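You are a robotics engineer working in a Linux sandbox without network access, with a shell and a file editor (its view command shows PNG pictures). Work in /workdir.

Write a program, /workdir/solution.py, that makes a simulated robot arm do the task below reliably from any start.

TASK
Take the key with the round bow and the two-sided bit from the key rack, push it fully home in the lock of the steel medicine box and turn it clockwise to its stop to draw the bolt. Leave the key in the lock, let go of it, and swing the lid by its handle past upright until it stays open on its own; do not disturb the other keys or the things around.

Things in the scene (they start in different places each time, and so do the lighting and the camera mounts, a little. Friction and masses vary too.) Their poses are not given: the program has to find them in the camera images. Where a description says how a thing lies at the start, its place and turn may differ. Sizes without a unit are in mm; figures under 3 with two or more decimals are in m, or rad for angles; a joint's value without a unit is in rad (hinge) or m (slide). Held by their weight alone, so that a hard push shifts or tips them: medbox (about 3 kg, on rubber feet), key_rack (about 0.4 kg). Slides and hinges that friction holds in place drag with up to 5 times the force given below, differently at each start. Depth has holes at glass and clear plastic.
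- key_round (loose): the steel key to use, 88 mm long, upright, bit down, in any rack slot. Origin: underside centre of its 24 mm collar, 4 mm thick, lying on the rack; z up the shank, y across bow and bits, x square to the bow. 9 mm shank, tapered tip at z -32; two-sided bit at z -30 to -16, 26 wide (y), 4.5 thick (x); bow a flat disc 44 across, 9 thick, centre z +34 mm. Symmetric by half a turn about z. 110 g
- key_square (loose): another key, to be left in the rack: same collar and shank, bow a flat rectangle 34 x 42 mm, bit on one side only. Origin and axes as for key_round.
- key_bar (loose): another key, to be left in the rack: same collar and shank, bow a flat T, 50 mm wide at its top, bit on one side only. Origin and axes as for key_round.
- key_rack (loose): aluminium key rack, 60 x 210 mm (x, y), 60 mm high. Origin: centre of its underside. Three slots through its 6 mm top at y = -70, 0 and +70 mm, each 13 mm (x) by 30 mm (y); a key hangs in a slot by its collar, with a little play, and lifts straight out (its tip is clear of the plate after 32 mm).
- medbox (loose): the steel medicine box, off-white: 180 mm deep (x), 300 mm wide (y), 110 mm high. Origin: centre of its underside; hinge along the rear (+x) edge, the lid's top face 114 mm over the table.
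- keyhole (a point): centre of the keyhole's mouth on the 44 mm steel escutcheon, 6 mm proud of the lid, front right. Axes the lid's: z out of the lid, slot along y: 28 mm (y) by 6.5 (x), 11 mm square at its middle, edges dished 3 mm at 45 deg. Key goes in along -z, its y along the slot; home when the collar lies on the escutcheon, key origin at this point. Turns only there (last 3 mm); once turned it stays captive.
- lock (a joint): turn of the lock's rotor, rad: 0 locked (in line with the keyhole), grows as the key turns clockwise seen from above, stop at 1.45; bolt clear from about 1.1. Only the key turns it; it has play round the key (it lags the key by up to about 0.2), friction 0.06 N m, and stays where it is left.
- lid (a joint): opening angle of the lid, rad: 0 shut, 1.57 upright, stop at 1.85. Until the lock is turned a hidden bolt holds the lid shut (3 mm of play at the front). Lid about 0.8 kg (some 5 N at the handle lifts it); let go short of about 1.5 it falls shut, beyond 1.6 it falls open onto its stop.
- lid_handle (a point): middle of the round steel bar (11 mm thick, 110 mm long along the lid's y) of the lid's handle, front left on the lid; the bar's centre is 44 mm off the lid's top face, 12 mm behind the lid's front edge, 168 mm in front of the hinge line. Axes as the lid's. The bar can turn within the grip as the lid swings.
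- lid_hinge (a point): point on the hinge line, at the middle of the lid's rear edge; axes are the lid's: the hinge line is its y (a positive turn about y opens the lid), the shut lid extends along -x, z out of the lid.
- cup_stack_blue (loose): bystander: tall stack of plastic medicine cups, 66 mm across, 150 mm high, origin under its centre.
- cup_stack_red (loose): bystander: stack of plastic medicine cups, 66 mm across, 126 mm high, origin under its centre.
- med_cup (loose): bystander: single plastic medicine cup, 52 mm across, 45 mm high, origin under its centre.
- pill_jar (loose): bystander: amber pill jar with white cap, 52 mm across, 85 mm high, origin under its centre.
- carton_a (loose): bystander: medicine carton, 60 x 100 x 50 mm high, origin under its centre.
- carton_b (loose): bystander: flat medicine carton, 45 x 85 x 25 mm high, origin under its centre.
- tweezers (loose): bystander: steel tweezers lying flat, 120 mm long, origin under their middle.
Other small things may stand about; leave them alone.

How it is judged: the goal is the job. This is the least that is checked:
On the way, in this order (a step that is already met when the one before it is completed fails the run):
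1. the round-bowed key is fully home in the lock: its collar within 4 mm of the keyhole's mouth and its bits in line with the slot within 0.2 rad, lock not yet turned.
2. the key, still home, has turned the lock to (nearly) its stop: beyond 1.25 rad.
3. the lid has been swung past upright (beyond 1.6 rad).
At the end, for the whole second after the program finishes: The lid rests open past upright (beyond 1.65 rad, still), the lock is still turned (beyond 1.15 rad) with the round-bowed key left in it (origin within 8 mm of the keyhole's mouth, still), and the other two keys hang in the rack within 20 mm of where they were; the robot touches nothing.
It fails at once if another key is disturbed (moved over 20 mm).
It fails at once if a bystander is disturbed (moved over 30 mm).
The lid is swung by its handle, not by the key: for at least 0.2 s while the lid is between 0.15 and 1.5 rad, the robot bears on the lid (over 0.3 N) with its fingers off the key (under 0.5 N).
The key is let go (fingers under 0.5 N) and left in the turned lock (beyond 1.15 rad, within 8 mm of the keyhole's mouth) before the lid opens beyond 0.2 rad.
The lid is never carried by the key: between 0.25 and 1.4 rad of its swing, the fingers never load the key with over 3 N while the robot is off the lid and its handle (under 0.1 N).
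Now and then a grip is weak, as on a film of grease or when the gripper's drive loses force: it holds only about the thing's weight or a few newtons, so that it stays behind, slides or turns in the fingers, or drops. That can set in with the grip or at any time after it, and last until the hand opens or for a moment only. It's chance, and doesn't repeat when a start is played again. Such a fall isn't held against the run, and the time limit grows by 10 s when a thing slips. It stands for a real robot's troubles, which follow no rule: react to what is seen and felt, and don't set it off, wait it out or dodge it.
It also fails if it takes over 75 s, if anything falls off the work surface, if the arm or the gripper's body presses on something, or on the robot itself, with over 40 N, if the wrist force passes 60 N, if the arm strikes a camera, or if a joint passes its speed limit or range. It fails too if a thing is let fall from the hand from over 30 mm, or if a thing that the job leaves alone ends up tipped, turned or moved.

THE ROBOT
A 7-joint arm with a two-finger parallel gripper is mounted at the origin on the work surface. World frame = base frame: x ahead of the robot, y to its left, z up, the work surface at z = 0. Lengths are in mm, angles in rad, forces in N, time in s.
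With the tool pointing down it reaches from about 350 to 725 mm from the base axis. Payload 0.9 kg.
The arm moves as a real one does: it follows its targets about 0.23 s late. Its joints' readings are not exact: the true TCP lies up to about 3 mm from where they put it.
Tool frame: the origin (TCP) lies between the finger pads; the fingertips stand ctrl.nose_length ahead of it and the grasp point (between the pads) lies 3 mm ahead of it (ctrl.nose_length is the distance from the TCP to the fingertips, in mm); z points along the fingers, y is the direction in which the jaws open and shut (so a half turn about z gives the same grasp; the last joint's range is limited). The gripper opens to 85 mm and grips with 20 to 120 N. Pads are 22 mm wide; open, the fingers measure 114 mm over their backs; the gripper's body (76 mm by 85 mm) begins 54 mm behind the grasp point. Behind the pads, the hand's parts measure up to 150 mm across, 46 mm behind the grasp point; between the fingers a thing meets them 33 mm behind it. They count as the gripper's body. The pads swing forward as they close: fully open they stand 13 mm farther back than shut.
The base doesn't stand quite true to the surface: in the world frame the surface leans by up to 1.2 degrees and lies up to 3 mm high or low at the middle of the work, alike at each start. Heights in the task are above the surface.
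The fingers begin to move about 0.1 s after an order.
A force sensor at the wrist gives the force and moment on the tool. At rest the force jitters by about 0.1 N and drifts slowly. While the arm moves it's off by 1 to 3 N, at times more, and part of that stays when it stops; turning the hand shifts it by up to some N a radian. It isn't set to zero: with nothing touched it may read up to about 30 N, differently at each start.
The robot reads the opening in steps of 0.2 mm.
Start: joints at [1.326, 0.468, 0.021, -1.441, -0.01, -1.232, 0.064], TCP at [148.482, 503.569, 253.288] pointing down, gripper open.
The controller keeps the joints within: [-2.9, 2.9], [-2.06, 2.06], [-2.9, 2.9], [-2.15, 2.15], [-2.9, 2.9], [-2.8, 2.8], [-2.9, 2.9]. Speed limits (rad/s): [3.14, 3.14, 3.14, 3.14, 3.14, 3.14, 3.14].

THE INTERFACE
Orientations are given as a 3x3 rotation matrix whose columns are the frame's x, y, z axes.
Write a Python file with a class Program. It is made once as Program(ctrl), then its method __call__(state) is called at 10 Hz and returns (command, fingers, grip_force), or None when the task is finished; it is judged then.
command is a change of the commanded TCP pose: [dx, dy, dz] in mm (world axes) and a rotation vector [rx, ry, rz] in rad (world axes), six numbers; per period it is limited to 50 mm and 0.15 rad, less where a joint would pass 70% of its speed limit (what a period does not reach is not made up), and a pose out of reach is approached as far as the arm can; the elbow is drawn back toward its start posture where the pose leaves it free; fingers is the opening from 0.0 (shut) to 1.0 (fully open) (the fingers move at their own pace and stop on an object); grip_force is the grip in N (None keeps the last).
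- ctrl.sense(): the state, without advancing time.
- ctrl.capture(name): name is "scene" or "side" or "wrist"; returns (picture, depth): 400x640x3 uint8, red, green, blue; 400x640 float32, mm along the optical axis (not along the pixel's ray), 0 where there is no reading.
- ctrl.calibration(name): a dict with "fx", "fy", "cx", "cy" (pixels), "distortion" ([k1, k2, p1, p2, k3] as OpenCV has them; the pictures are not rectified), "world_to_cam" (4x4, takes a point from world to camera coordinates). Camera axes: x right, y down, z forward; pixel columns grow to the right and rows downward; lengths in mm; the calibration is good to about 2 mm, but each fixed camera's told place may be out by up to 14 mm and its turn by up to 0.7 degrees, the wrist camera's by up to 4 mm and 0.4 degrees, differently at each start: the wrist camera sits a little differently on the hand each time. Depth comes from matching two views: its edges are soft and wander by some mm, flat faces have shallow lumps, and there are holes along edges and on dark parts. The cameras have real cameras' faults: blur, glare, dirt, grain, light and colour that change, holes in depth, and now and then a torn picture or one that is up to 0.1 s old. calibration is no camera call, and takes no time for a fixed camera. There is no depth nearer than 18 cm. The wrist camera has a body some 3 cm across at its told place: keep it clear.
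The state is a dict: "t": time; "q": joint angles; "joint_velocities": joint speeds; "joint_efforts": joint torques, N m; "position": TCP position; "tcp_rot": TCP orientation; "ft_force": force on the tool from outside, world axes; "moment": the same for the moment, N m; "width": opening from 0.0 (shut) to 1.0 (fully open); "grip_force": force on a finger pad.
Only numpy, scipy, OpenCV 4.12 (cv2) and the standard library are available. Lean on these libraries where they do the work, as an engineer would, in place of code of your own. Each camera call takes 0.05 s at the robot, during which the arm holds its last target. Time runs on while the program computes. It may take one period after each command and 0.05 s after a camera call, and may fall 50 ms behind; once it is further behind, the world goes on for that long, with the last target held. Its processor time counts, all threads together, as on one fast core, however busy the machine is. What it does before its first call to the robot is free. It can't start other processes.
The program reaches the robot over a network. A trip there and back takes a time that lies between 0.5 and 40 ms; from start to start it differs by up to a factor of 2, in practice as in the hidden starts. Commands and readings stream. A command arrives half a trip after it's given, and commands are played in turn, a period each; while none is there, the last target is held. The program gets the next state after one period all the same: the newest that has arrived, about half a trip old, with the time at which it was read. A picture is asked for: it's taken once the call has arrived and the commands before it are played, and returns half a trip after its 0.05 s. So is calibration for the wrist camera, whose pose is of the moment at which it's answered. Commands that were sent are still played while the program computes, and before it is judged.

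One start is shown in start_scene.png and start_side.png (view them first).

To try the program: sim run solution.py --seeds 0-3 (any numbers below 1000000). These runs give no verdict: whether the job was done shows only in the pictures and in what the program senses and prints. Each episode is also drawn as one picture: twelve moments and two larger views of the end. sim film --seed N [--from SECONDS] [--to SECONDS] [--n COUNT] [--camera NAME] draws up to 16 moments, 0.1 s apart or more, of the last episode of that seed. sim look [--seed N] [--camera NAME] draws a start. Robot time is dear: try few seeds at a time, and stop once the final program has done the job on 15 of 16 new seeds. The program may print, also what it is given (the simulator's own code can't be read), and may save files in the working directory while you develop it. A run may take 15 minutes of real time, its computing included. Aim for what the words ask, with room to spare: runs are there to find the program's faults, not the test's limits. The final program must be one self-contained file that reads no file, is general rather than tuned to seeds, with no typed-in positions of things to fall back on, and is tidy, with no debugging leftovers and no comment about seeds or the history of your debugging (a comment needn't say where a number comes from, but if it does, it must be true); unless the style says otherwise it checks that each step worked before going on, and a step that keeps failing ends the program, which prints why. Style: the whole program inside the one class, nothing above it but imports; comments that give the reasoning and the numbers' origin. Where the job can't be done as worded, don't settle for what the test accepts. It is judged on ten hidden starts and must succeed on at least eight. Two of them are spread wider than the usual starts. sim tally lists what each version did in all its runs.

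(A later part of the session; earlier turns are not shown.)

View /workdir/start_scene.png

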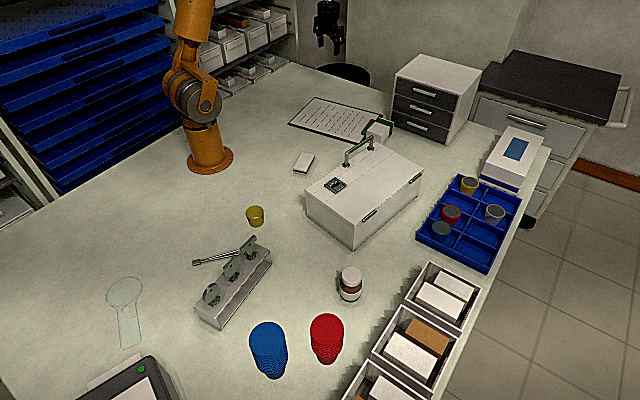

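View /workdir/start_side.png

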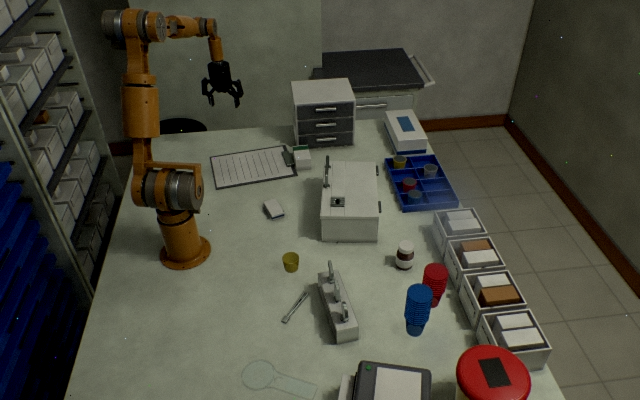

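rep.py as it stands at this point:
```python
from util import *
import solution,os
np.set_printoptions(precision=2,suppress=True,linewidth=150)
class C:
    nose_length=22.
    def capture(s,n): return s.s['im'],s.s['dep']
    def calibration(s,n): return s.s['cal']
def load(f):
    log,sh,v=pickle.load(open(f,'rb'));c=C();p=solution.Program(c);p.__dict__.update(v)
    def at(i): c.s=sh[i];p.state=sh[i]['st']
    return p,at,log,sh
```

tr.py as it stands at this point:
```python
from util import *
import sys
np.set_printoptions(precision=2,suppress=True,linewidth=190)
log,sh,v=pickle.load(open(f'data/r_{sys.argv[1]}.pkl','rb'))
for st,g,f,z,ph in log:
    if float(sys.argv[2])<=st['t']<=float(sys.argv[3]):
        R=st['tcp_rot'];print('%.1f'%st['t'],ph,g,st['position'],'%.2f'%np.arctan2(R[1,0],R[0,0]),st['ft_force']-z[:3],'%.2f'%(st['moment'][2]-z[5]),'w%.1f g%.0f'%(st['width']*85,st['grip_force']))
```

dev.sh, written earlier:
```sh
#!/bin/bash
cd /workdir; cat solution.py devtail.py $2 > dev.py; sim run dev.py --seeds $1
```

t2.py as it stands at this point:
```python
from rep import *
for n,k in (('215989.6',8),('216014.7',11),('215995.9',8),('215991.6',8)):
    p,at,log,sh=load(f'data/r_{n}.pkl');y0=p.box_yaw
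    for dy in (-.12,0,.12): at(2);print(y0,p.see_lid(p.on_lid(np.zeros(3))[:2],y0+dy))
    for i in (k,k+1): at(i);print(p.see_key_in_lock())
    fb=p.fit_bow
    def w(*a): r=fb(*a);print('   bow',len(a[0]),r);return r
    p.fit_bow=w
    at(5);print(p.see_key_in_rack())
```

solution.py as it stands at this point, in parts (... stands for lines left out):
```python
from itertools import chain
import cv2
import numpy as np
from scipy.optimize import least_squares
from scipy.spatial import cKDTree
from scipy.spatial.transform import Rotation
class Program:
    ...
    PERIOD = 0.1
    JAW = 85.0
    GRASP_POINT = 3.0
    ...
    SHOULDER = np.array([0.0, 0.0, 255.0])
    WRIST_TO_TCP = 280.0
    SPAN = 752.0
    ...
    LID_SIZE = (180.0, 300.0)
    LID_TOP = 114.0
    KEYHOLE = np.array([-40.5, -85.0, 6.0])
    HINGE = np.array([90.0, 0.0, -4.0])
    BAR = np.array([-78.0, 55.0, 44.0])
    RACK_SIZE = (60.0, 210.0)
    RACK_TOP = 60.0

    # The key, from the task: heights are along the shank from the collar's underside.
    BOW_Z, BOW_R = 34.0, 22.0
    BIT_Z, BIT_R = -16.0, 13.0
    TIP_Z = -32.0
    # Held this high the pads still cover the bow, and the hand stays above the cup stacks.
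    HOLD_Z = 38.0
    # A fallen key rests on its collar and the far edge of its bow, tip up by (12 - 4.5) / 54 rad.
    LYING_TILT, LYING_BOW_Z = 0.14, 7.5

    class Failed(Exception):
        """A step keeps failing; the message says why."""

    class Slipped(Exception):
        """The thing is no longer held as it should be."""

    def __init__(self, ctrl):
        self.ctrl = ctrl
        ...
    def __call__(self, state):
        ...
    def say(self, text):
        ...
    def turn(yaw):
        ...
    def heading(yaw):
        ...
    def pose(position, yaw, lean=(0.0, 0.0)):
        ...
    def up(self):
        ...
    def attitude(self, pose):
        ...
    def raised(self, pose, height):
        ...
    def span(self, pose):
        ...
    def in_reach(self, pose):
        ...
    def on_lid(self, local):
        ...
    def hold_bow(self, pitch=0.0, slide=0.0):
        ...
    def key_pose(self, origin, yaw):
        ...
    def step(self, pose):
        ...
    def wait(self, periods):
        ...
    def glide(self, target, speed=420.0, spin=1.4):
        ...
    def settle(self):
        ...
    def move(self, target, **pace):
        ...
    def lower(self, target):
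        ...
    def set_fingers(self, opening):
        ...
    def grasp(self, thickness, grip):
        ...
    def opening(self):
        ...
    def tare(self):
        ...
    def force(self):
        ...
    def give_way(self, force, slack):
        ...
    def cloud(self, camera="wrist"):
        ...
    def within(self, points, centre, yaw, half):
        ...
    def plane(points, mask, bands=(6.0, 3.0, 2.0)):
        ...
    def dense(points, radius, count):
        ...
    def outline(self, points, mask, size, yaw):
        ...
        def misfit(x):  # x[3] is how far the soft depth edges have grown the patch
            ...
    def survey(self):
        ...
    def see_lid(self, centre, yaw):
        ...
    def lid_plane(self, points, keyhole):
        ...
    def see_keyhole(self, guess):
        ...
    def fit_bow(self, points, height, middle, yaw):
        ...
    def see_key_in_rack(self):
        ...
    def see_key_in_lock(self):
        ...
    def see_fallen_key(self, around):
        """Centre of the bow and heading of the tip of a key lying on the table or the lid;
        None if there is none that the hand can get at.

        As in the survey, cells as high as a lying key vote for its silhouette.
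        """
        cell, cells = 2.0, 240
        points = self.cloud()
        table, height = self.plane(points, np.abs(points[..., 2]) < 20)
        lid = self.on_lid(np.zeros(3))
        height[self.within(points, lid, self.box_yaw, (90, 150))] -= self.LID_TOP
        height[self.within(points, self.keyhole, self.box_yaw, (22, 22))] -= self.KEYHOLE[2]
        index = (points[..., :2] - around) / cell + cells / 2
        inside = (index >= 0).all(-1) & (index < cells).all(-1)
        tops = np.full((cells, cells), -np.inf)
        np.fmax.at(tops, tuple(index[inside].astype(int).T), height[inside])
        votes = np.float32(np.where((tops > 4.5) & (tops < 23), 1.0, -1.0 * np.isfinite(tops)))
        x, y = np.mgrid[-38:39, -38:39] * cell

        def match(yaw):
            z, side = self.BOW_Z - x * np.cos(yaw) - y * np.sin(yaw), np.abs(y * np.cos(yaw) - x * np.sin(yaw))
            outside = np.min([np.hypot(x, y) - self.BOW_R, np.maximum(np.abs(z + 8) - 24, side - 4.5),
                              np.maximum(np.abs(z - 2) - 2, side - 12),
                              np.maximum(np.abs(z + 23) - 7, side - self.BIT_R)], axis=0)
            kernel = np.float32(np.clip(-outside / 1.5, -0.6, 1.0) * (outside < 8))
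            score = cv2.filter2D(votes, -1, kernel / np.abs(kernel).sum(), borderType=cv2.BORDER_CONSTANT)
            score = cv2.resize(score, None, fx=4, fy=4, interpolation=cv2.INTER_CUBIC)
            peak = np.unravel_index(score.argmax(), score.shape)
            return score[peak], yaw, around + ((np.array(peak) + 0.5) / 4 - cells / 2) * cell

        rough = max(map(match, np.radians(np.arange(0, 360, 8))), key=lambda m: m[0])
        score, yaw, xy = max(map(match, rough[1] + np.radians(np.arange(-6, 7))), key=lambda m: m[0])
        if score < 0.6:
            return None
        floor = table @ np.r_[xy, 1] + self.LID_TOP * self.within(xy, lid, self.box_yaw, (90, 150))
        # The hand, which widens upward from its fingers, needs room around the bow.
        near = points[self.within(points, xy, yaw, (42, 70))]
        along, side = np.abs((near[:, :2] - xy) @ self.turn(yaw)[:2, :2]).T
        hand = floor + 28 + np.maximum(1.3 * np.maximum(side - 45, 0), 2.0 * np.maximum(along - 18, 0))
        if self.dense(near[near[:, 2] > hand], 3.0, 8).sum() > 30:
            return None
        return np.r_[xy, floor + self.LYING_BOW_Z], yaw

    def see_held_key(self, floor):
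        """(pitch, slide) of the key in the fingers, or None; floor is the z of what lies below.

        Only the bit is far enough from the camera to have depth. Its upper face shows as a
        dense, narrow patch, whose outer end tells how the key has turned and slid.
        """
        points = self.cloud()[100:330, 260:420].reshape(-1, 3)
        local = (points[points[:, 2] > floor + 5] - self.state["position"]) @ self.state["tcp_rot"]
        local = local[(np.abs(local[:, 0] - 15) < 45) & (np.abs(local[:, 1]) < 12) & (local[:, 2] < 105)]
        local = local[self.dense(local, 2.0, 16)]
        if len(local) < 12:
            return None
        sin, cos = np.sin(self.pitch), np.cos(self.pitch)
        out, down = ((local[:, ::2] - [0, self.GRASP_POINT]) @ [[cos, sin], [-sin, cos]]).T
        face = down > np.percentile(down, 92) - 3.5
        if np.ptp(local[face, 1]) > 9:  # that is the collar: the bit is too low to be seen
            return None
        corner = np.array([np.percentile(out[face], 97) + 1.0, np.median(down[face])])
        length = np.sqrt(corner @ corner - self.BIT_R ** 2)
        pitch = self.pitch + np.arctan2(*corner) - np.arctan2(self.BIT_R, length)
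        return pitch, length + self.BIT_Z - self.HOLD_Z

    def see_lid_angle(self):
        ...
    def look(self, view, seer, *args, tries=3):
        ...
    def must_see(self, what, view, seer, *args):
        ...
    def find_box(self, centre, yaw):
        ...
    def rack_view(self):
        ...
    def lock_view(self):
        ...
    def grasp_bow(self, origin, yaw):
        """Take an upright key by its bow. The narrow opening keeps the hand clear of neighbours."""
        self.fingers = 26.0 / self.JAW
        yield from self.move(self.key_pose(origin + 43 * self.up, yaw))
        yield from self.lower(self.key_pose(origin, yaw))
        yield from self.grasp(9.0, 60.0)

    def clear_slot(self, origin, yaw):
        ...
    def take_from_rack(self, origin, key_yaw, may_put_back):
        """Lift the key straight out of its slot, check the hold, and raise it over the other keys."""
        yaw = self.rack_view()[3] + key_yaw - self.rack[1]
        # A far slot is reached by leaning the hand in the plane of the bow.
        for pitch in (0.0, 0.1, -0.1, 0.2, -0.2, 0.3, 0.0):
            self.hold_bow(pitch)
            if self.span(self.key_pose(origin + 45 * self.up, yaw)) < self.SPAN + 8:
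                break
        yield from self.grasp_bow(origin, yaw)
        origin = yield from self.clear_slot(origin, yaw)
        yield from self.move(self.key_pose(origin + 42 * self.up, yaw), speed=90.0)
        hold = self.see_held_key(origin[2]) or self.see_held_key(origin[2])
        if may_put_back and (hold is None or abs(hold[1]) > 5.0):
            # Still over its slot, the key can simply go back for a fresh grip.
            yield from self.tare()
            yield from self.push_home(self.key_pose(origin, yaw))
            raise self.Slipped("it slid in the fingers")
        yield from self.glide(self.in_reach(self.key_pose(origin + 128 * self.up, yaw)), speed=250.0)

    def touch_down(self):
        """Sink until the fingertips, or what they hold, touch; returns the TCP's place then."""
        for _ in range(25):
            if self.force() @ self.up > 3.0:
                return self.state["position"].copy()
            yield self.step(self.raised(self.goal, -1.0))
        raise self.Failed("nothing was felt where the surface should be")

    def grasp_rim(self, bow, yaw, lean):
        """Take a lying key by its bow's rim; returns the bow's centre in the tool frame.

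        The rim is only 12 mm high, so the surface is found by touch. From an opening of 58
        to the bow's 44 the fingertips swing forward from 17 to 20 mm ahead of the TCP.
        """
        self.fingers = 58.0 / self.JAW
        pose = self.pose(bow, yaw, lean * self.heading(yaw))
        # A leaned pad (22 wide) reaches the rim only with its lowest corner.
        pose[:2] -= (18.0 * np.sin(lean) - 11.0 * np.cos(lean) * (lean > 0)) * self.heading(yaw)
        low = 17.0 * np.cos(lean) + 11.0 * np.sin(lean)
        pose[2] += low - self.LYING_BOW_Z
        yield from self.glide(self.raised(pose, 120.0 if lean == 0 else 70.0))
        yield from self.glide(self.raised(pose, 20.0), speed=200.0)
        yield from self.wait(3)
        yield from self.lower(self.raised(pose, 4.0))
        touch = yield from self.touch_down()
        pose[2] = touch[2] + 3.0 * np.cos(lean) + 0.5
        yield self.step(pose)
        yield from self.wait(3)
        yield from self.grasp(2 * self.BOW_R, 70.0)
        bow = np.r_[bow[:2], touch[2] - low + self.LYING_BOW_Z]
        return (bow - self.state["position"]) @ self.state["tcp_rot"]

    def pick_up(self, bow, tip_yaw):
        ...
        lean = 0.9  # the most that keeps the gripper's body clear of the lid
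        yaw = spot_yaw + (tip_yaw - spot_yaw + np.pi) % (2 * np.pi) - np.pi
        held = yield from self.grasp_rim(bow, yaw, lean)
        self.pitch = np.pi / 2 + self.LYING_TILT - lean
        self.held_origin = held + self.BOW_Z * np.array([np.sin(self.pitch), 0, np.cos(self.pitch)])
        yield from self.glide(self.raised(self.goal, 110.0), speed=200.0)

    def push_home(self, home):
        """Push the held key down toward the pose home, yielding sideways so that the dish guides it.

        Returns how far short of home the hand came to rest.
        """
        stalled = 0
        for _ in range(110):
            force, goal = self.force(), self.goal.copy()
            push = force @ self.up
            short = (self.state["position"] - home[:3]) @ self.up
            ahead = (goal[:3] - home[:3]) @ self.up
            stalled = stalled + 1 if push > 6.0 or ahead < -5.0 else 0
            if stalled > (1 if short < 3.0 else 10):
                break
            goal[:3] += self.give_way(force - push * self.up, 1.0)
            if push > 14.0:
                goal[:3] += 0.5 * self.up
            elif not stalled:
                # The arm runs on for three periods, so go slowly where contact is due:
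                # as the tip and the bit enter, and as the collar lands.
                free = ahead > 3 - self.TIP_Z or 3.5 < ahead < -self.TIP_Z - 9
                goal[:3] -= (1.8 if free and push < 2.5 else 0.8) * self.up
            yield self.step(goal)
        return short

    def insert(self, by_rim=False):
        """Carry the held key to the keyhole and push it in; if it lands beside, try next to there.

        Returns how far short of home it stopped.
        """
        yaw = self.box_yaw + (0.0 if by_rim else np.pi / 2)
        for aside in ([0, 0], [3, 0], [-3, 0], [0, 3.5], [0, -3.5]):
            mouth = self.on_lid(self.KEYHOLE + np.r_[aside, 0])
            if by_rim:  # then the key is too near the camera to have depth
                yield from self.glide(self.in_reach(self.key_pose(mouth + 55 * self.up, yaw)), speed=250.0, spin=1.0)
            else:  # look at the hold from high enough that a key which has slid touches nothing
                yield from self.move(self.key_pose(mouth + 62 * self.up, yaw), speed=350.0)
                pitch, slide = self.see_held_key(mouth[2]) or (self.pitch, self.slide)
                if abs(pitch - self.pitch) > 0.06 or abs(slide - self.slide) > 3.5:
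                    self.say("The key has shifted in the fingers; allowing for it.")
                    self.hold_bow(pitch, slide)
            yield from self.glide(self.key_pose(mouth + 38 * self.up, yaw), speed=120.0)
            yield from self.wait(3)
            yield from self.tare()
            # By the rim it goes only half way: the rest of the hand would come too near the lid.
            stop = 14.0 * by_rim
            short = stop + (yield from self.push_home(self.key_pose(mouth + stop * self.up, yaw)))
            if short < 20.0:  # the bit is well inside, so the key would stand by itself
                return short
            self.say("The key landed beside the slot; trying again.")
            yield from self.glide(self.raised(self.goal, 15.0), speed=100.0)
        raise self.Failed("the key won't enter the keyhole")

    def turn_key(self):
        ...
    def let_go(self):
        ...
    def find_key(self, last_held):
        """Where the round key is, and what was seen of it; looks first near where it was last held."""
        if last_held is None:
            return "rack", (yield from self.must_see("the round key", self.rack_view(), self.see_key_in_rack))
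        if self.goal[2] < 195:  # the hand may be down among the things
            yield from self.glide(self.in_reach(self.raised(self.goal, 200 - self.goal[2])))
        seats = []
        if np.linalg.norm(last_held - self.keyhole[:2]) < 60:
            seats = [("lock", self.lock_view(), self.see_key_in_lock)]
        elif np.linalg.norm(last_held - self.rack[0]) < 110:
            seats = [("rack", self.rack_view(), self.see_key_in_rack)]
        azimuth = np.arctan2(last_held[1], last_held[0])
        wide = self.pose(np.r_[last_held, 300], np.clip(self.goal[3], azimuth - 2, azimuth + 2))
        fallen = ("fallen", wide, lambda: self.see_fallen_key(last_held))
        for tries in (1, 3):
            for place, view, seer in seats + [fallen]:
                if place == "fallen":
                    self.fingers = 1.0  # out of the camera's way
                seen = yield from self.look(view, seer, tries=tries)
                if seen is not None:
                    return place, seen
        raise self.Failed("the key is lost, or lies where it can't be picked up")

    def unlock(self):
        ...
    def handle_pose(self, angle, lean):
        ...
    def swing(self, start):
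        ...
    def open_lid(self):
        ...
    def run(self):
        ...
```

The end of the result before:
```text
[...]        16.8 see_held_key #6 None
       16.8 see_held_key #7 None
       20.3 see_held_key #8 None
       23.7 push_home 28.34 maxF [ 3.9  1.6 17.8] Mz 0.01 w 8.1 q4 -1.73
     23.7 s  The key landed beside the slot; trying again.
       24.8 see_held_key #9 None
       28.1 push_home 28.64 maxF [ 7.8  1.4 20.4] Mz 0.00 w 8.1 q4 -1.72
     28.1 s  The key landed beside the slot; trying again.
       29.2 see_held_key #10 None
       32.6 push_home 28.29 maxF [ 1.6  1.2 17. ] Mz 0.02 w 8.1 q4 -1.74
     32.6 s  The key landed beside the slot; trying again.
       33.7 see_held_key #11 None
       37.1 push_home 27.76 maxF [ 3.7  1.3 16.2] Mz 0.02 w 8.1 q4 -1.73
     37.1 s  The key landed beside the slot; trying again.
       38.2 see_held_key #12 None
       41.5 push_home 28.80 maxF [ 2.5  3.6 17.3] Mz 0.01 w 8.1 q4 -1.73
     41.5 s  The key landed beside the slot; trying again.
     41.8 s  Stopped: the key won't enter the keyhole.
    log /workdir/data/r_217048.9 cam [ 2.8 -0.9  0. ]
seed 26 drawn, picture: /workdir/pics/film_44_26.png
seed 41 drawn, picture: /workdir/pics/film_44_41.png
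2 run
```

```bash
cd /workdir; python3 - <<'E'
s=open('solution.py').read()
def rep(a,b):
    global s
    assert s.count(a)==1,(s.count(a),a); s=s.replace(a,b)
rep("HOLD_Z = 38.0","HOLD_Z = 40.0")
rep("self.fingers = 26.0 / self.JAW","self.fingers = 24.0 / self.JAW")
rep("self.key_pose(origin + 43 * self.up, yaw)","self.key_pose(origin + 42 * self.up, yaw)")
rep("""        if may_put_back and (hold is None or abs(hold[1]) > 5.0):
""","""        # Leaned away from the camera, the bit is hidden even in a good hold.
        if may_put_back and (abs(hold[1]) > 5.0 if hold else self.pitch >= 0):
""")
rep("""        for aside in ([0, 0], [3, 0], [-3, 0], [0, 3.5], [0, -3.5]):
            mouth = self.on_lid(self.KEYHOLE + np.r_[aside, 0])
            if by_rim:  # then the key is too near the camera to have depth
""","""        # A key that has swung away from the camera hides its bit behind its bow. Then these
        # pitches are tried in turn; a step of 0.12 moves the tip by what the dish can catch.
        hidden = iter((self.pitch if self.pitch < -0.05 else -0.14, -0.26, 0.0, -0.38, -0.14))
        for aside in ([0, 0], [3, 0], [-3, 0], [0, 3.5], [0, -3.5]):
            mouth = self.on_lid(self.KEYHOLE + np.r_[aside, 0])
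            if by_rim:  # then the key is too near the camera to have depth
""")
rep("""                pitch, slide = self.see_held_key(mouth[2]) or (self.pitch, self.slide)
""","""                hold = self.see_held_key(mouth[2]) or self.see_held_key(mouth[2])
                if hold is None:
                    mouth, hold = self.keyhole, (next(hidden), self.slide)
                pitch, slide = hold
""")
open('solution.py','w').write(s)
E
./dev.sh 41 inj2.py; ./dev.sh 20,40,43 inj_drop.py
```

```text
seed 41: ran (49.31 s, 0.16 s of it while the program computed)
  peaks (forces smoothed over 0.04 s; joint_speed as a share of its limit): {'wrist_N': 17.96, 'joint_speed': 0.39}
  printed:
       3.5 see_lid #2 ([503.2 136.2 118.5] -0.09)
       10.8 see_key_in_rack #5 ([ 448.5 -211.5   66.8] 0.23)
       15.9 clear_slot [ 448.5 -211.5   66.8] maxF [0.6 0.6 6.7] Mz 0.02 w 8.1 q4 -1.61
       16.8 see_held_key #6 None
       16.8 see_held_key #7 None
       20.2 see_held_key #8 None
       20.2 see_held_key #9 None
     20.2 s  The key has shifted in the fingers; allowing for it.
       24.9 push_home 0.80 maxF [1.2 0.4 6.6] Mz 0.02 w 8.1 q4 -1.78
       26.8 see_key_in_lock #10 ([454.7  56.5 125.9] 0.02)
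     26.8 s  The key is in the lock, turned by 0.02 rad; taking a fresh grip.
       30.3 push_home 1.03 maxF [ 2.6  0.4 10.2] Mz 0.01 w 8.1 q4 -1.76
       32.9 turn_key True maxF [ 5.2  2.9 17.8] Mz 0.82 w 8.1 q4 -1.71
       35.5 see_key_in_lock #11 ([454.9  56.3 125.8] 1.50)
     35.5 s  The key is home and turned by 1.50 rad.
       45.2 swing None maxF [11.3  4.6 12. ] Mz 0.04 w 9.0 q4 -0.65
       47.9 see_lid_angle #12 1.85
     47.9 s  The lid rests open at 1.85 rad.
    log /workdir/data/r_217263.4 cam [ 2.6 -0.5  0. ]
seed 41 drawn, picture: /workdir/pics/film_45_41.png
1 run
seed 20: ran (30.86 s, 1.07 s of it while the program computed)
  peaks (forces smoothed over 0.04 s; joint_speed as a share of its limit): {'wrist_N': 5.3, 'joint_speed': 0.37}
  printed:
       3.5 see_lid #2 ([529.3 168.4 116.9] 0.15)
       10.9 see_key_in_rack #5 ([ 569.2 -186.5   63.2] 0.03)
       16.0 clear_slot [ 569.2 -188.6   63.2] maxF [0.6 0.5 5.3] Mz 0.02 w 8.1 q4 -1.34
       16.9 see_held_key #6 (0.01 0.77)
    inject after 9
     18.9 s  Lost the key: it left the fingers.
       21.4 see_key_in_lock #7 None
       22.5 see_fallen_key #8 None
       23.8 see_key_in_lock #9 None
       24.8 see_key_in_lock #10 None
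       25.8 see_key_in_lock #11 None
       26.7 see_fallen_key #12 None
       27.8 see_fallen_key #13 None
       29.1 see_fallen_key #14 None
     29.1 s  Stopped: the key is lost, or lies where it can't be picked up.
    log /workdir/data/r_217366.8 cam [ 0.7 -1.   0. ]
seed 40: ran (25.16 s, 1.06 s of it while the program computed)
  peaks (forces smoothed over 0.04 s; joint_speed as a share of its limit): {'wrist_N': 4.94, 'joint_speed': 0.37}
  printed:
       3.5 see_lid #2 ([573.1 230.5 113. ] -0.17)
       10.8 see_key_in_rack #5 ([446.2 -74.9  61.8] -0.29)
       16.2 clear_slot [445.7 -77.1  61.8] maxF [1.3 0.6 5.6] Mz 0.02 w 8.3 q4 -1.83
       17.1 see_held_key #6 (0.00 1.80)
    inject after 5
     18.7 s  Lost the key: it left the fingers.
       20.5 see_fallen_key #7 None
       21.2 see_fallen_key #8 None
       22.4 see_fallen_key #9 None
       23.6 see_fallen_key #10 None
     23.6 s  Stopped: the key is lost, or lies where it can't be picked up.
    log /workdir/data/r_217347.7 cam [ 0.3 -4.1  0. ]
seed 43: ran (25.87 s, 1.02 s of it while the program computed)
  peaks (forces smoothed over 0.04 s; joint_speed as a share of its limit): {'wrist_N': 3.18, 'joint_speed': 0.38}
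  printed:
       3.3 see_lid #2 ([457.9 181.9 116.8] 0.17)
       10.8 see_key_in_rack #5 ([ 635.6 -261.9   61.5] 0.26)
       15.9 clear_slot [ 636.  -264.5   61.5] maxF [0.7 0.3 3.3] Mz 0.01 w 8.1 q4 -0.94
       16.9 see_held_key #6 (-0.01 0.44)
    inject after 10
     18.9 s  Lost the key: it left the fingers.
       20.8 see_fallen_key #7 None
       21.5 see_fallen_key #8 None
       22.6 see_fallen_key #9 None
       24.2 see_fallen_key #10 None
     24.2 s  Stopped: the key is lost, or lies where it can't be picked up.
    log /workdir/data/r_217349.8 cam [ 4.  -0.6  0. ]
seed 20 drawn, picture: /workdir/pics/film_48_20.png
seed 40 drawn, picture: /workdir/pics/film_48_40.png
seed 43 drawn, picture: /workdir/pics/film_48_43.png
3 run
```

```bash
cd /workdir; python3 - <<'E'
from rep import *
import inspect,textwrap
src=textwrap.dedent(inspect.getsource(solution.Program.see_fallen_key)).replace("    if score < 0.6:","    print(score,yaw,xy);self.votes=votes\n    if score < 0.6:").replace("    if self.dense(near","    print(' blocked',self.dense(near[near[:, 2] > hand], 3.0, 8).sum())\n    if self.dense(near")
exec(src,solution.__dict__);T=[]
for n,i in (('217366.8',8),('217347.7',7),('217349.8',7)):
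    p,at,log,sh=load(f'data/r_{n}.pkl');at(i);solution.see_fallen_key(p,sh[i]['st']['position'][:2])
    T.append(np.hstack([sh[i]['im'][...,::-1],cv2.resize(col(p.votes[::-1,::-1],-1,1),(400,400))]))
cv2.imwrite('m.png',np.vstack(T))
E
python3 tr.py 217263.4 40 46 | awk 'NR%4==0' | cut -c1-150
```

View /workdir/m.png

```text
0.21803264 1.6929693744344998 [750.07 190.98]
0.8332002 4.206243497306334 [508.8   26.59]
 blocked 71
0.6458356 5.235987755982989 [463.37  -0.61]
 blocked 2454
40.4 swing [429.91 199.07 173.08   1.48   0.     0.  ] [430.23 199.48 179.27] 1.48 [ 0.28  0.01 -0.22] -0.01 w30.0 g0
40.8 swing [429.91 199.07 173.08   1.48   0.     0.  ] [430.04 199.37 173.97] 1.48 [-0.04 -0.15  0.09] -0.02 w22.9 g0
41.2 swing [431.62 198.95 178.52   1.48   0.    -0.  ] [430.1  199.26 173.83] 1.48 [1.06 0.17 3.19] 0.01 w9.5 g31
41.6 swing [442.14 198.26 202.92   1.48   0.01  -0.  ] [431.58 199.16 178.59] 1.48 [ 2.52  2.01 -9.31] 0.00 w9.5 g30
42.0 swing [463.39 196.37 234.34   1.48   0.02  -0.  ] [442.41 198.33 205.24] 1.48 [-0.07 -3.46 -9.81] 0.03 w9.5 g29
42.4 swing [490.53 194.05 260.69   1.48   0.03  -0.  ] [463.95 196.25 238.72] 1.48 [-5.24 -1.45 -5.74] 0.03 w9.5 g29
42.8 swing [522.66 191.19 280.56   1.48   0.04  -0.  ] [491.44 193.65 266.13] 1.48 [-10.25  -1.51  -0.91] 0.02 w9.5 g29
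43.2 swing [558.29 187.93 292.94   1.48   0.05  -0.  ] [525.21 191.18 286.75] 1.48 [-6.49 -1.12  1.41] 0.01 w21.2 g3
43.6 swing [595.59 184.37 297.81   1.48   0.06  -0.01] [561.07 188.06 300.61] 1.48 [-6.19 -0.94  5.66] 0.01 w9.3 g31
44.0 swing [633.07 180.77 294.06   1.48   0.07  -0.01] [599.27 184.21 305.25] 1.48 [-4.53 -1.4   5.72] 0.00 w9.3 g29
44.4 swing [668.84 177.29 282.14   1.48   0.08  -0.01] [637.24 180.33 301.13] 1.48 [-1.54 -0.53  3.2 ] 0.01 w9.3 g29
44.8 swing [679.8  176.22 276.59   1.48   0.08  -0.01] [671.09 176.78 289.52] 1.48 [ 1.12 -2.01  5.85] -0.00 w9.0 g30
45.2  [679.8  176.22 276.59   1.48   0.08  -0.01] [681.29 175.73 283.57] 1.48 [ 2.56 -1.5   5.81] -0.01 w9.0 g32
45.6  [678.22 175.92 280.15   1.48   0.08  -0.01] [681.55 176.09 281.45] 1.48 [ 5.65 -0.35  6.23] 0.02 w18.9 g3
46.0  [665.65 173.54 308.66   1.48   0.08  -0.01] [678.55 175.78 284.12] 1.48 [ 2.59  1.12 -0.83] 0.04 w18.9 g1
```

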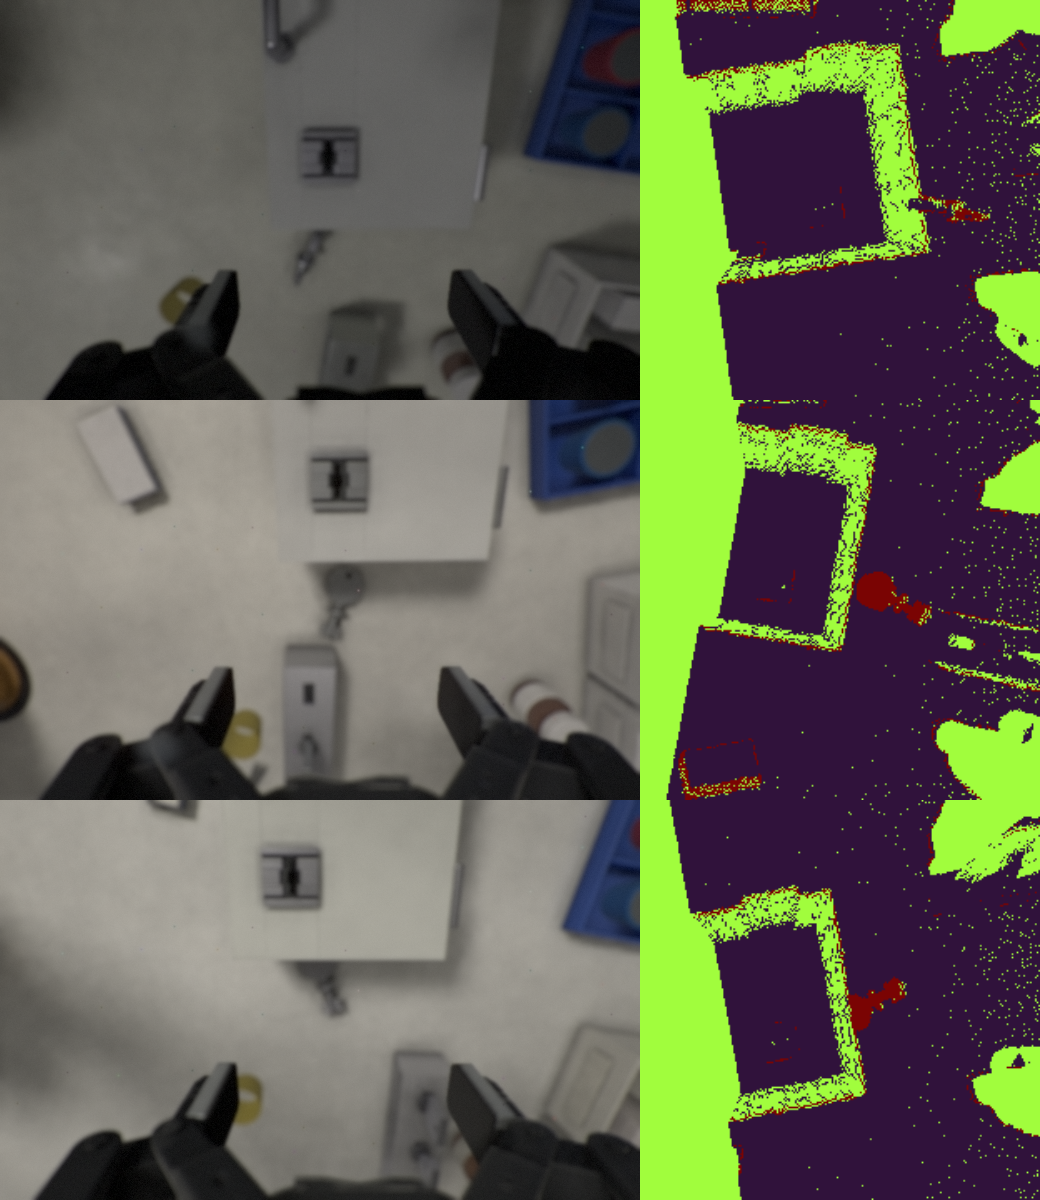

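```bash
cd /workdir; python3 - <<'E'
s=open('solution.py').read()
def rep(a,b):
    global s
    assert s.count(a)==1,(s.count(a),a); s=s.replace(a,b)
a=s.index("        # The hand, which widens upward"); b=s.index("    def see_held_key(")
s=s[:a]+'''        # The hand widens upward from its fingers; it needs room around the bow or else the bit.
        for grip in self.LYING_GRIPS:
            place = xy + grip[0] * self.heading(yaw)
            near = points[self.within(points, place, yaw, (42, 70))]
            along, side = np.abs((near[:, :2] - place) @ self.turn(yaw)[:2, :2]).T
            hand = floor + 28 + np.maximum(1.3 * np.maximum(side - 45, 0), 2.0 * np.maximum(along - 18, 0))
            if self.dense(near[near[:, 2] > hand], 3.0, 8).sum() < 30:
                return np.r_[xy, floor + self.LYING_BOW_Z], yaw, grip
        return None

'''+s[b:]
rep('''"""Centre of the bow and heading of the tip of a key lying on the table or the lid;
        None if there is none that the hand can get at.
''','''"""Centre of the bow, heading of the tip and a free grip of a key lying flat on the
        table or the lid; None if there is none that the hand can get at.
''')
rep("""    LYING_TILT, LYING_BOW_Z = 0.14, 7.5
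""","""    LYING_TILT, LYING_BOW_Z = 0.14, 7.5
    # It is taken across its bow or its bit: (distance from the bow's centre, width there).
    LYING_GRIPS = ((0.0, 44.0), (57.0, 26.0))
""")
a=s.index("    def grasp_rim(self"); b=s.index("    def push_home(")
s=s[:a]+'''    def grasp_lying(self, bow, tip_yaw, grip, yaw, lean=0.0):
        """Take a lying key by its edges; returns the bow's centre in the tool frame.

        The bow's rim is only 12 mm high, so the surface is found by touch. Opened to 58 the
        fingertips stand 17 mm ahead of the TCP; closing on the key they swing up to 5 forward.
        """
        self.fingers = 58.0 / self.JAW
        low = 17.0 * np.cos(lean) + 11.0 * np.sin(lean)
        pose = self.pose(bow + [0, 0, low - self.LYING_BOW_Z], yaw, lean * self.heading(yaw))
        pose[:2] += grip[0] * self.heading(tip_yaw)
        if lean:  # a leaned pad (22 wide) reaches the rim only with its lowest corner
            pose[:2] -= (18.0 * np.sin(lean) - 11.0 * np.cos(lean)) * self.heading(yaw)
        yield from self.glide(self.raised(pose, 70.0 if lean else 130.0))
        yield from self.glide(self.raised(pose, 20.0), speed=200.0)
        yield from self.wait(3)
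        yield from self.lower(self.raised(pose, 4.0))
        touch = yield from self.touch_down()
        pose[2] = touch[2] + (58.0 - grip[1]) / 5 * np.cos(lean) + 0.7
        yield self.step(pose)
        yield from self.wait(3)
        yield from self.grasp(grip[1], 70.0)
        bow = np.r_[bow[:2], touch[2] - low + self.LYING_BOW_Z]
        return (bow - self.state["position"]) @ self.state["tcp_rot"]

    def pick_up(self, bow, tip_yaw, grip):
        """Get a fallen key into a grip from which it can be stood in the keyhole.

        The hand must lean well over for that, and it has room to do so on the lid. So a key
        that lies anywhere else is first laid on the free part of the lid, tip to the left.
        """
        spot, spot_yaw = self.on_lid(np.array([35.0, -90.0, self.LYING_BOW_Z])), self.box_yaw + np.pi / 2
        if np.linalg.norm(bow - spot) > 20 or np.cos(tip_yaw - spot_yaw) < 0.95:
            # Of the two half turns, take the one nearer to the hand's usual yaw.
            least = np.arctan2(bow[1], bow[0]) - 0.9
            yaw = least + (tip_yaw - least) % np.pi
            flipped = np.cos(tip_yaw - yaw) < 0
            held = yield from self.grasp_lying(bow, tip_yaw, grip, yaw)
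            yield from self.glide(self.pose(np.r_[self.goal[:2], spot[2] + 95], yaw), speed=250.0)
            pose = self.pose(spot, spot_yaw - np.pi * flipped)
            pose[:3] -= self.attitude(pose) @ held
            yield from self.glide(self.raised(pose, 80.0))
            yield from self.glide(self.raised(pose, 8.0), speed=200.0)
            yield from self.wait(4)
            yield from self.tare()
            yield from self.touch_down()
            yield from self.set_fingers(grip[1] + 12.0)
            yield from self.glide(self.raised(pose, 70.0), speed=250.0)
            self.fingers = 1.0
            view = self.pose(spot + 110 * self.up, spot_yaw)
            bow, tip_yaw, _ = yield from self.must_see("the key on the lid", view, self.see_fallen_key, spot[:2])
        lean = 0.9  # about the most that keeps the gripper's body clear of the lid
        yaw = spot_yaw + (tip_yaw - spot_yaw + np.pi) % (2 * np.pi) - np.pi
        held = yield from self.grasp_lying(bow, tip_yaw, self.LYING_GRIPS[0], yaw, lean)
        self.pitch = np.pi / 2 + self.LYING_TILT - lean
        self.held_origin = held + self.BOW_Z * np.array([np.sin(self.pitch), 0, np.cos(self.pitch)])
        yield from self.glide(self.raised(self.goal, 110.0), speed=200.0)

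'''+s[b:]
a=s.index("        seats = []\n"); b=s.index("        raise self.Failed(\"the key is lost")
s=s[:a]+'''        looks = []
        if np.linalg.norm(last_held - self.keyhole[:2]) < 40:
            looks.append(("lock", self.lock_view(), self.see_key_in_lock, 2))
        elif np.linalg.norm(last_held - self.rack[0]) < 110:
            looks.append(("rack", self.rack_view(), self.see_key_in_rack, 2))
        # The second view is from farther off the box, whose wall may hide a key at its foot.
        yaw = np.arctan2(last_held[1], last_held[0]) + np.pi / 2
        for back in (40, 170):
            view = self.pose(np.r_[last_held - back * self.heading(yaw), 300], yaw)
            looks.append(("fallen", view, lambda: self.see_fallen_key(last_held), 1))
        for place, view, seer, tries in looks + looks[:1]:
            if place == "fallen":
                self.fingers = 1.0  # out of the camera's way
            seen = yield from self.look(view, seer, tries=tries)
            if seen is not None:
                return place, seen
'''+s[b:]
open('solution.py','w').write(s)
E
sed -i "s/grasp_rim/grasp_lying/" devtail.py
cat > inj3.py <<'E'
_Dev=Program
class Program(_Dev):
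    cut=None; lifts=0; n=0
    def clear_slot(s,*a):
        s.lifts+=1
        r=yield from super().clear_slot(*a)
        if s.lifts==1: s.cut=[0,3,0.2]
        return r
    def swing(s,a):
        s.n+=1
        return (yield from super().swing(a))
    def __call__(s,st):
        r=super().__call__(st)
        if s.n==1 and s.holding and st['position'][2]>235: s.cut=[0,6,0.5]; s.n=2
        if s.cut and r is not None:
            s.cut[0]-=1
            if -s.cut[1]<=s.cut[0]<0: r=(r[0],s.cut[2],r[2])
        return r
E
./dev.sh 15 inj3.py;  ./dev.sh 40,43,1 inj_drop.py
```

```text
seed 15: ran (59.06 s, 0.12 s of it while the program computed)
  peaks (forces smoothed over 0.04 s; joint_speed as a share of its limit): {'wrist_N': 14.99, 'joint_speed': 0.38}
  printed:
       3.5 see_lid #2 ([526.1 123.  120.2] -0.05)
       10.5 see_key_in_rack #5 ([ 561.8 -104.7   65.5] -0.15)
       15.7 clear_slot [ 561.8 -104.6   65.5] maxF [1.3 0.5 5.3] Mz 0.01 w 7.9 q4 -1.44
     16.3 s  Lost the key: it left the fingers.
       18.4 see_key_in_rack #6 ([ 561.9 -104.7   65.6] -0.11)
       23.7 clear_slot [ 561.9 -104.6   65.6] maxF [0.9 0.4 3.8] Mz 0.01 w 7.9 q4 -1.44
       24.6 see_held_key #7 (0.03 2.21)
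       27.6 see_held_key #8 (0.03 1.87)
       32.0 push_home 0.68 maxF [0.7 0.4 6.7] Mz 0.01 w 7.9 q4 -1.69
       34.6 turn_key True maxF [ 2.1  2.  15.2] Mz 0.68 w 8.1 q4 -1.63
       37.2 see_key_in_lock #9 ([482.3  34.3 126.5] 1.52)
     37.2 s  The key is home and turned by 1.52 rad.
     45.1 s  Lost the handle: it left the fingers.
       47.2 see_lid_angle #10 0.04
     47.2 s  The lid stands at 0.04 rad; trying again.
       55.0 swing None maxF [12.5  2.8 11. ] Mz 0.15 w 8.8 q4 -0.65
       57.6 see_lid_angle #11 1.85
     57.6 s  The lid rests open at 1.85 rad.
    log /workdir/data/r_217564.3 cam [ 1.4 -4.9  0. ]
seed 15 drawn, picture: /workdir/pics/film_49_15.png
1 run
seed 40: ran (72.74 s, 0.53 s of it while the program computed)
  peaks (forces smoothed over 0.04 s; joint_speed as a share of its limit): {'wrist_N': 17.74, 'joint_speed': 0.47}
  printed:
       3.4 see_lid #2 ([573.2 230.5 113. ] -0.17)
       10.7 see_key_in_rack #5 ([446.2 -75.5  61.8] -0.30)
       16.0 clear_slot [445.8 -77.4  61.8] maxF [1.  0.7 5.9] Mz 0.01 w 8.3 q4 -1.83
       16.9 see_held_key #6 (0.01 1.85)
    inject after 7
     18.6 s  Lost the key: it left the fingers.
       20.4 see_key_in_lock #7 None
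       21.3 see_key_in_lock #8 None
       23.5 see_fallen_key #9 ([512.7 -30.8   9.5] 1.55 (57.00 26.00))
     23.5 s  The key has fallen; picking it up.
       27.7 touch_down [513.9  26.5  19.7] maxF [0.1 0.2 0.4] Mz 0.02 w 58.0 q4 -1.70
       28.6 grasp_lying [-57.4   0.5  17.1] maxF [ 3.9  1.1 17.7] Mz 0.03 w 22.9 q4 -1.70
       32.8 touch_down [602.2 188.6 138.5] maxF [0.5 0.3 1.8] Mz 0.01 w 22.9 q4 -1.19
       34.5 see_fallen_key #10 ([592.4 131.7 121.3] 1.40 (0.00 44.00))
       38.5 touch_down [591.3 124.9 132.5] maxF [0.3 0.2 0.6] Mz 0.01 w 58.0 q4 -1.53
       39.3 grasp_lying [-5.7 -1.6 14.8] maxF [5.5 3.4 9.4] Mz 0.28 w 40.8 q4 -1.53
       45.7 push_home -3.60 maxF [2.  0.6 1.6] Mz 0.02 w 40.6 q4 -0.64
       48.7 see_key_in_lock #11 ([519.9 149.2 119.4] 0.02)
     48.7 s  The key is in the lock, turned by 0.02 rad; taking a fresh grip.
       54.2 push_home 0.52 maxF [0.4 0.8 6.3] Mz 0.00 w 8.3 q4 -1.53
       56.8 turn_key True maxF [ 3.4  1.3 15.3] Mz 0.83 w 8.3 q4 -1.46
       59.3 see_key_in_lock #12 ([520.2 149.5 119.7] 1.54)
     59.3 s  The key is home and turned by 1.54 rad.
       68.8 swing None maxF [9.7 5.  8.3] Mz 0.03 w 9.5 q4 -0.63
       71.3 see_lid_angle #13 1.84
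     71.3 s  The lid rests open at 1.84 rad.
    log /workdir/data/r_217796.6 cam [ 0.2 -4.1  0. ]
seed 43: ran (73.58 s, 0.6 s of it while the program computed)
  peaks (forces smoothed over 0.04 s; joint_speed as a share of its limit): {'wrist_N': 28.26, 'joint_speed': 0.46}
  printed:
       3.3 see_lid #2 ([458.1 182.1 116.8] 0.17)
       10.9 see_key_in_rack #5 ([ 635.6 -262.7   61.6] 0.24)
       16.1 clear_slot [ 636.  -264.9   61.6] maxF [0.6 0.6 3. ] Mz 0.01 w 8.1 q4 -0.93
       17.0 see_held_key #6 (0.01 1.07)
    inject after 7
     18.7 s  Lost the key: it left the fingers.
       21.7 see_fallen_key #7 ([481.3 -55.6  10.9] 5.86 (0.00 44.00))
     21.7 s  The key has fallen; picking it up.
       26.9 touch_down [481.5 -55.3  20.6] maxF [0.3 0.2 0.3] Mz 0.01 w 58.0 q4 -1.78
       27.7 grasp_lying [ 0.2  0.1 13.2] maxF [ 5.6  2.9 24. ] Mz 0.04 w 40.8 q4 -1.78
       33.1 touch_down [504.8  98.4 137.6] maxF [0.3 0.2 0.3] Mz 0.02 w 40.8 q4 -1.66
       35.6 see_fallen_key #8 ([506.3  98.5 123.1] 1.78 (0.00 44.00))
       39.6 touch_down [508.   91.7 133.7] maxF [0.3 0.4 1.8] Mz 0.01 w 58.0 q4 -1.51
       40.4 grasp_lying [-6.2 -0.8 14.3] maxF [ 5.7  3.  11.3] Mz 0.28 w 40.8 q4 -1.51
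       46.8 push_home -3.58 maxF [1.6 0.7 1.2] Mz 0.04 w 40.6 q4 -1.13
       49.5 see_key_in_lock #9 ([430.3  90.  123.8] 0.04)
     49.5 s  The key is in the lock, turned by 0.04 rad; taking a fresh grip.
       54.8 push_home 0.91 maxF [1.7 1.  7.7] Mz 0.00 w 8.1 q4 -1.83
       57.3 turn_key True maxF [ 3.6  1.4 12.2] Mz 0.70 w 8.1 q4 -1.77
       59.9 see_key_in_lock #10 ([429.6  90.7 124.1] 1.54)
     59.9 s  The key is home and turned by 1.54 rad.
       69.5 swing None maxF [ 9.7  3.6 10.7] Mz 0.11 w 9.3 q4 -0.73
       72.1 see_lid_angle #11 1.84
     72.1 s  The lid rests open at 1.84 rad.
    log /workdir/data/r_217789.5 cam [ 4.4 -0.7  0. ]
seed 1: stopped at 75.00 s: out of time (75.0 s, 0.8 s of it while the program computed)
  peaks (forces smoothed over 0.04 s; joint_speed as a share of its limit): {'wrist_N': 27.01, 'joint_speed': 0.51}
  printed:
       3.6 see_lid #2 ([523.8  79.7 116.2] 0.18)
       12.1 see_key_in_rack #5 ([ 495.5 -460.3   65.6] -0.45)
       18.2 clear_slot [ 496.  -459.2   65.6] maxF [0.5 0.9 3.9] Mz 0.01 w 8.1 q4 -1.01
       19.1 see_held_key #6 (-0.03 1.28)
    inject after 4
     20.6 s  Lost the key: it left the fingers.
       23.1 see_key_in_rack #7 None
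       24.1 see_key_in_rack #8 None
       25.3 see_fallen_key #9 ([ 444.4 -271.4   12.5] 2.55 (0.00 44.00))
     25.3 s  The key has fallen; picking it up.
       30.3 touch_down [ 444.6 -271.1   22.4] maxF [0.2 0.3 0.4] Mz 0.01 w 58.0 q4 -1.67
       31.1 grasp_lying [ 0.3  0.1 13.1] maxF [ 5.2  5.6 23.1] Mz 0.06 w 40.8 q4 -1.67
       35.7 touch_down [577.2  -5.4 136.9] maxF [0.3 0.4 0.4] Mz 0.01 w 40.8 q4 -1.39
       40.7 see_fallen_key #10 ([579.1 -10.3 122.9] 1.75 (0.00 44.00))
       44.9 touch_down [580.5 -17.1 133.2] maxF [0.5 0.6 0.4] Mz 0.02 w 58.0 q4 -1.16
       45.7 grasp_lying [-6.1 -1.5 14. ] maxF [5.8 4.3 8.9] Mz 0.19 w 40.8 q4 -1.15
       52.1 push_home -3.54 maxF [1.5 0.5 1.2] Mz 0.03 w 40.6 q4 -0.81
       54.5 see_key_in_lock #11 ([502.8 -15.2 123.2] -0.02)
     54.5 s  The key is in the lock, turned by -0.02 rad; taking a fresh grip.
       59.9 push_home 0.96 maxF [1.  0.4 7.5] Mz 0.00 w 8.1 q4 -1.64
       62.7 turn_key True maxF [ 8.2  1.4 14.1] Mz 0.85 w 8.1 q4 -1.58
       65.3 see_key_in_lock #12 ([502.5 -14.8 123.4] 1.54)
     65.3 s  The key is home and turned by 1.54 rad.
seed 1 drawn, picture: /workdir/pics/film_52_1.png
seed 40 drawn, picture: /workdir/pics/film_52_40.png
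seed 43 drawn, picture: /workdir/pics/film_52_43.png
3 run
```

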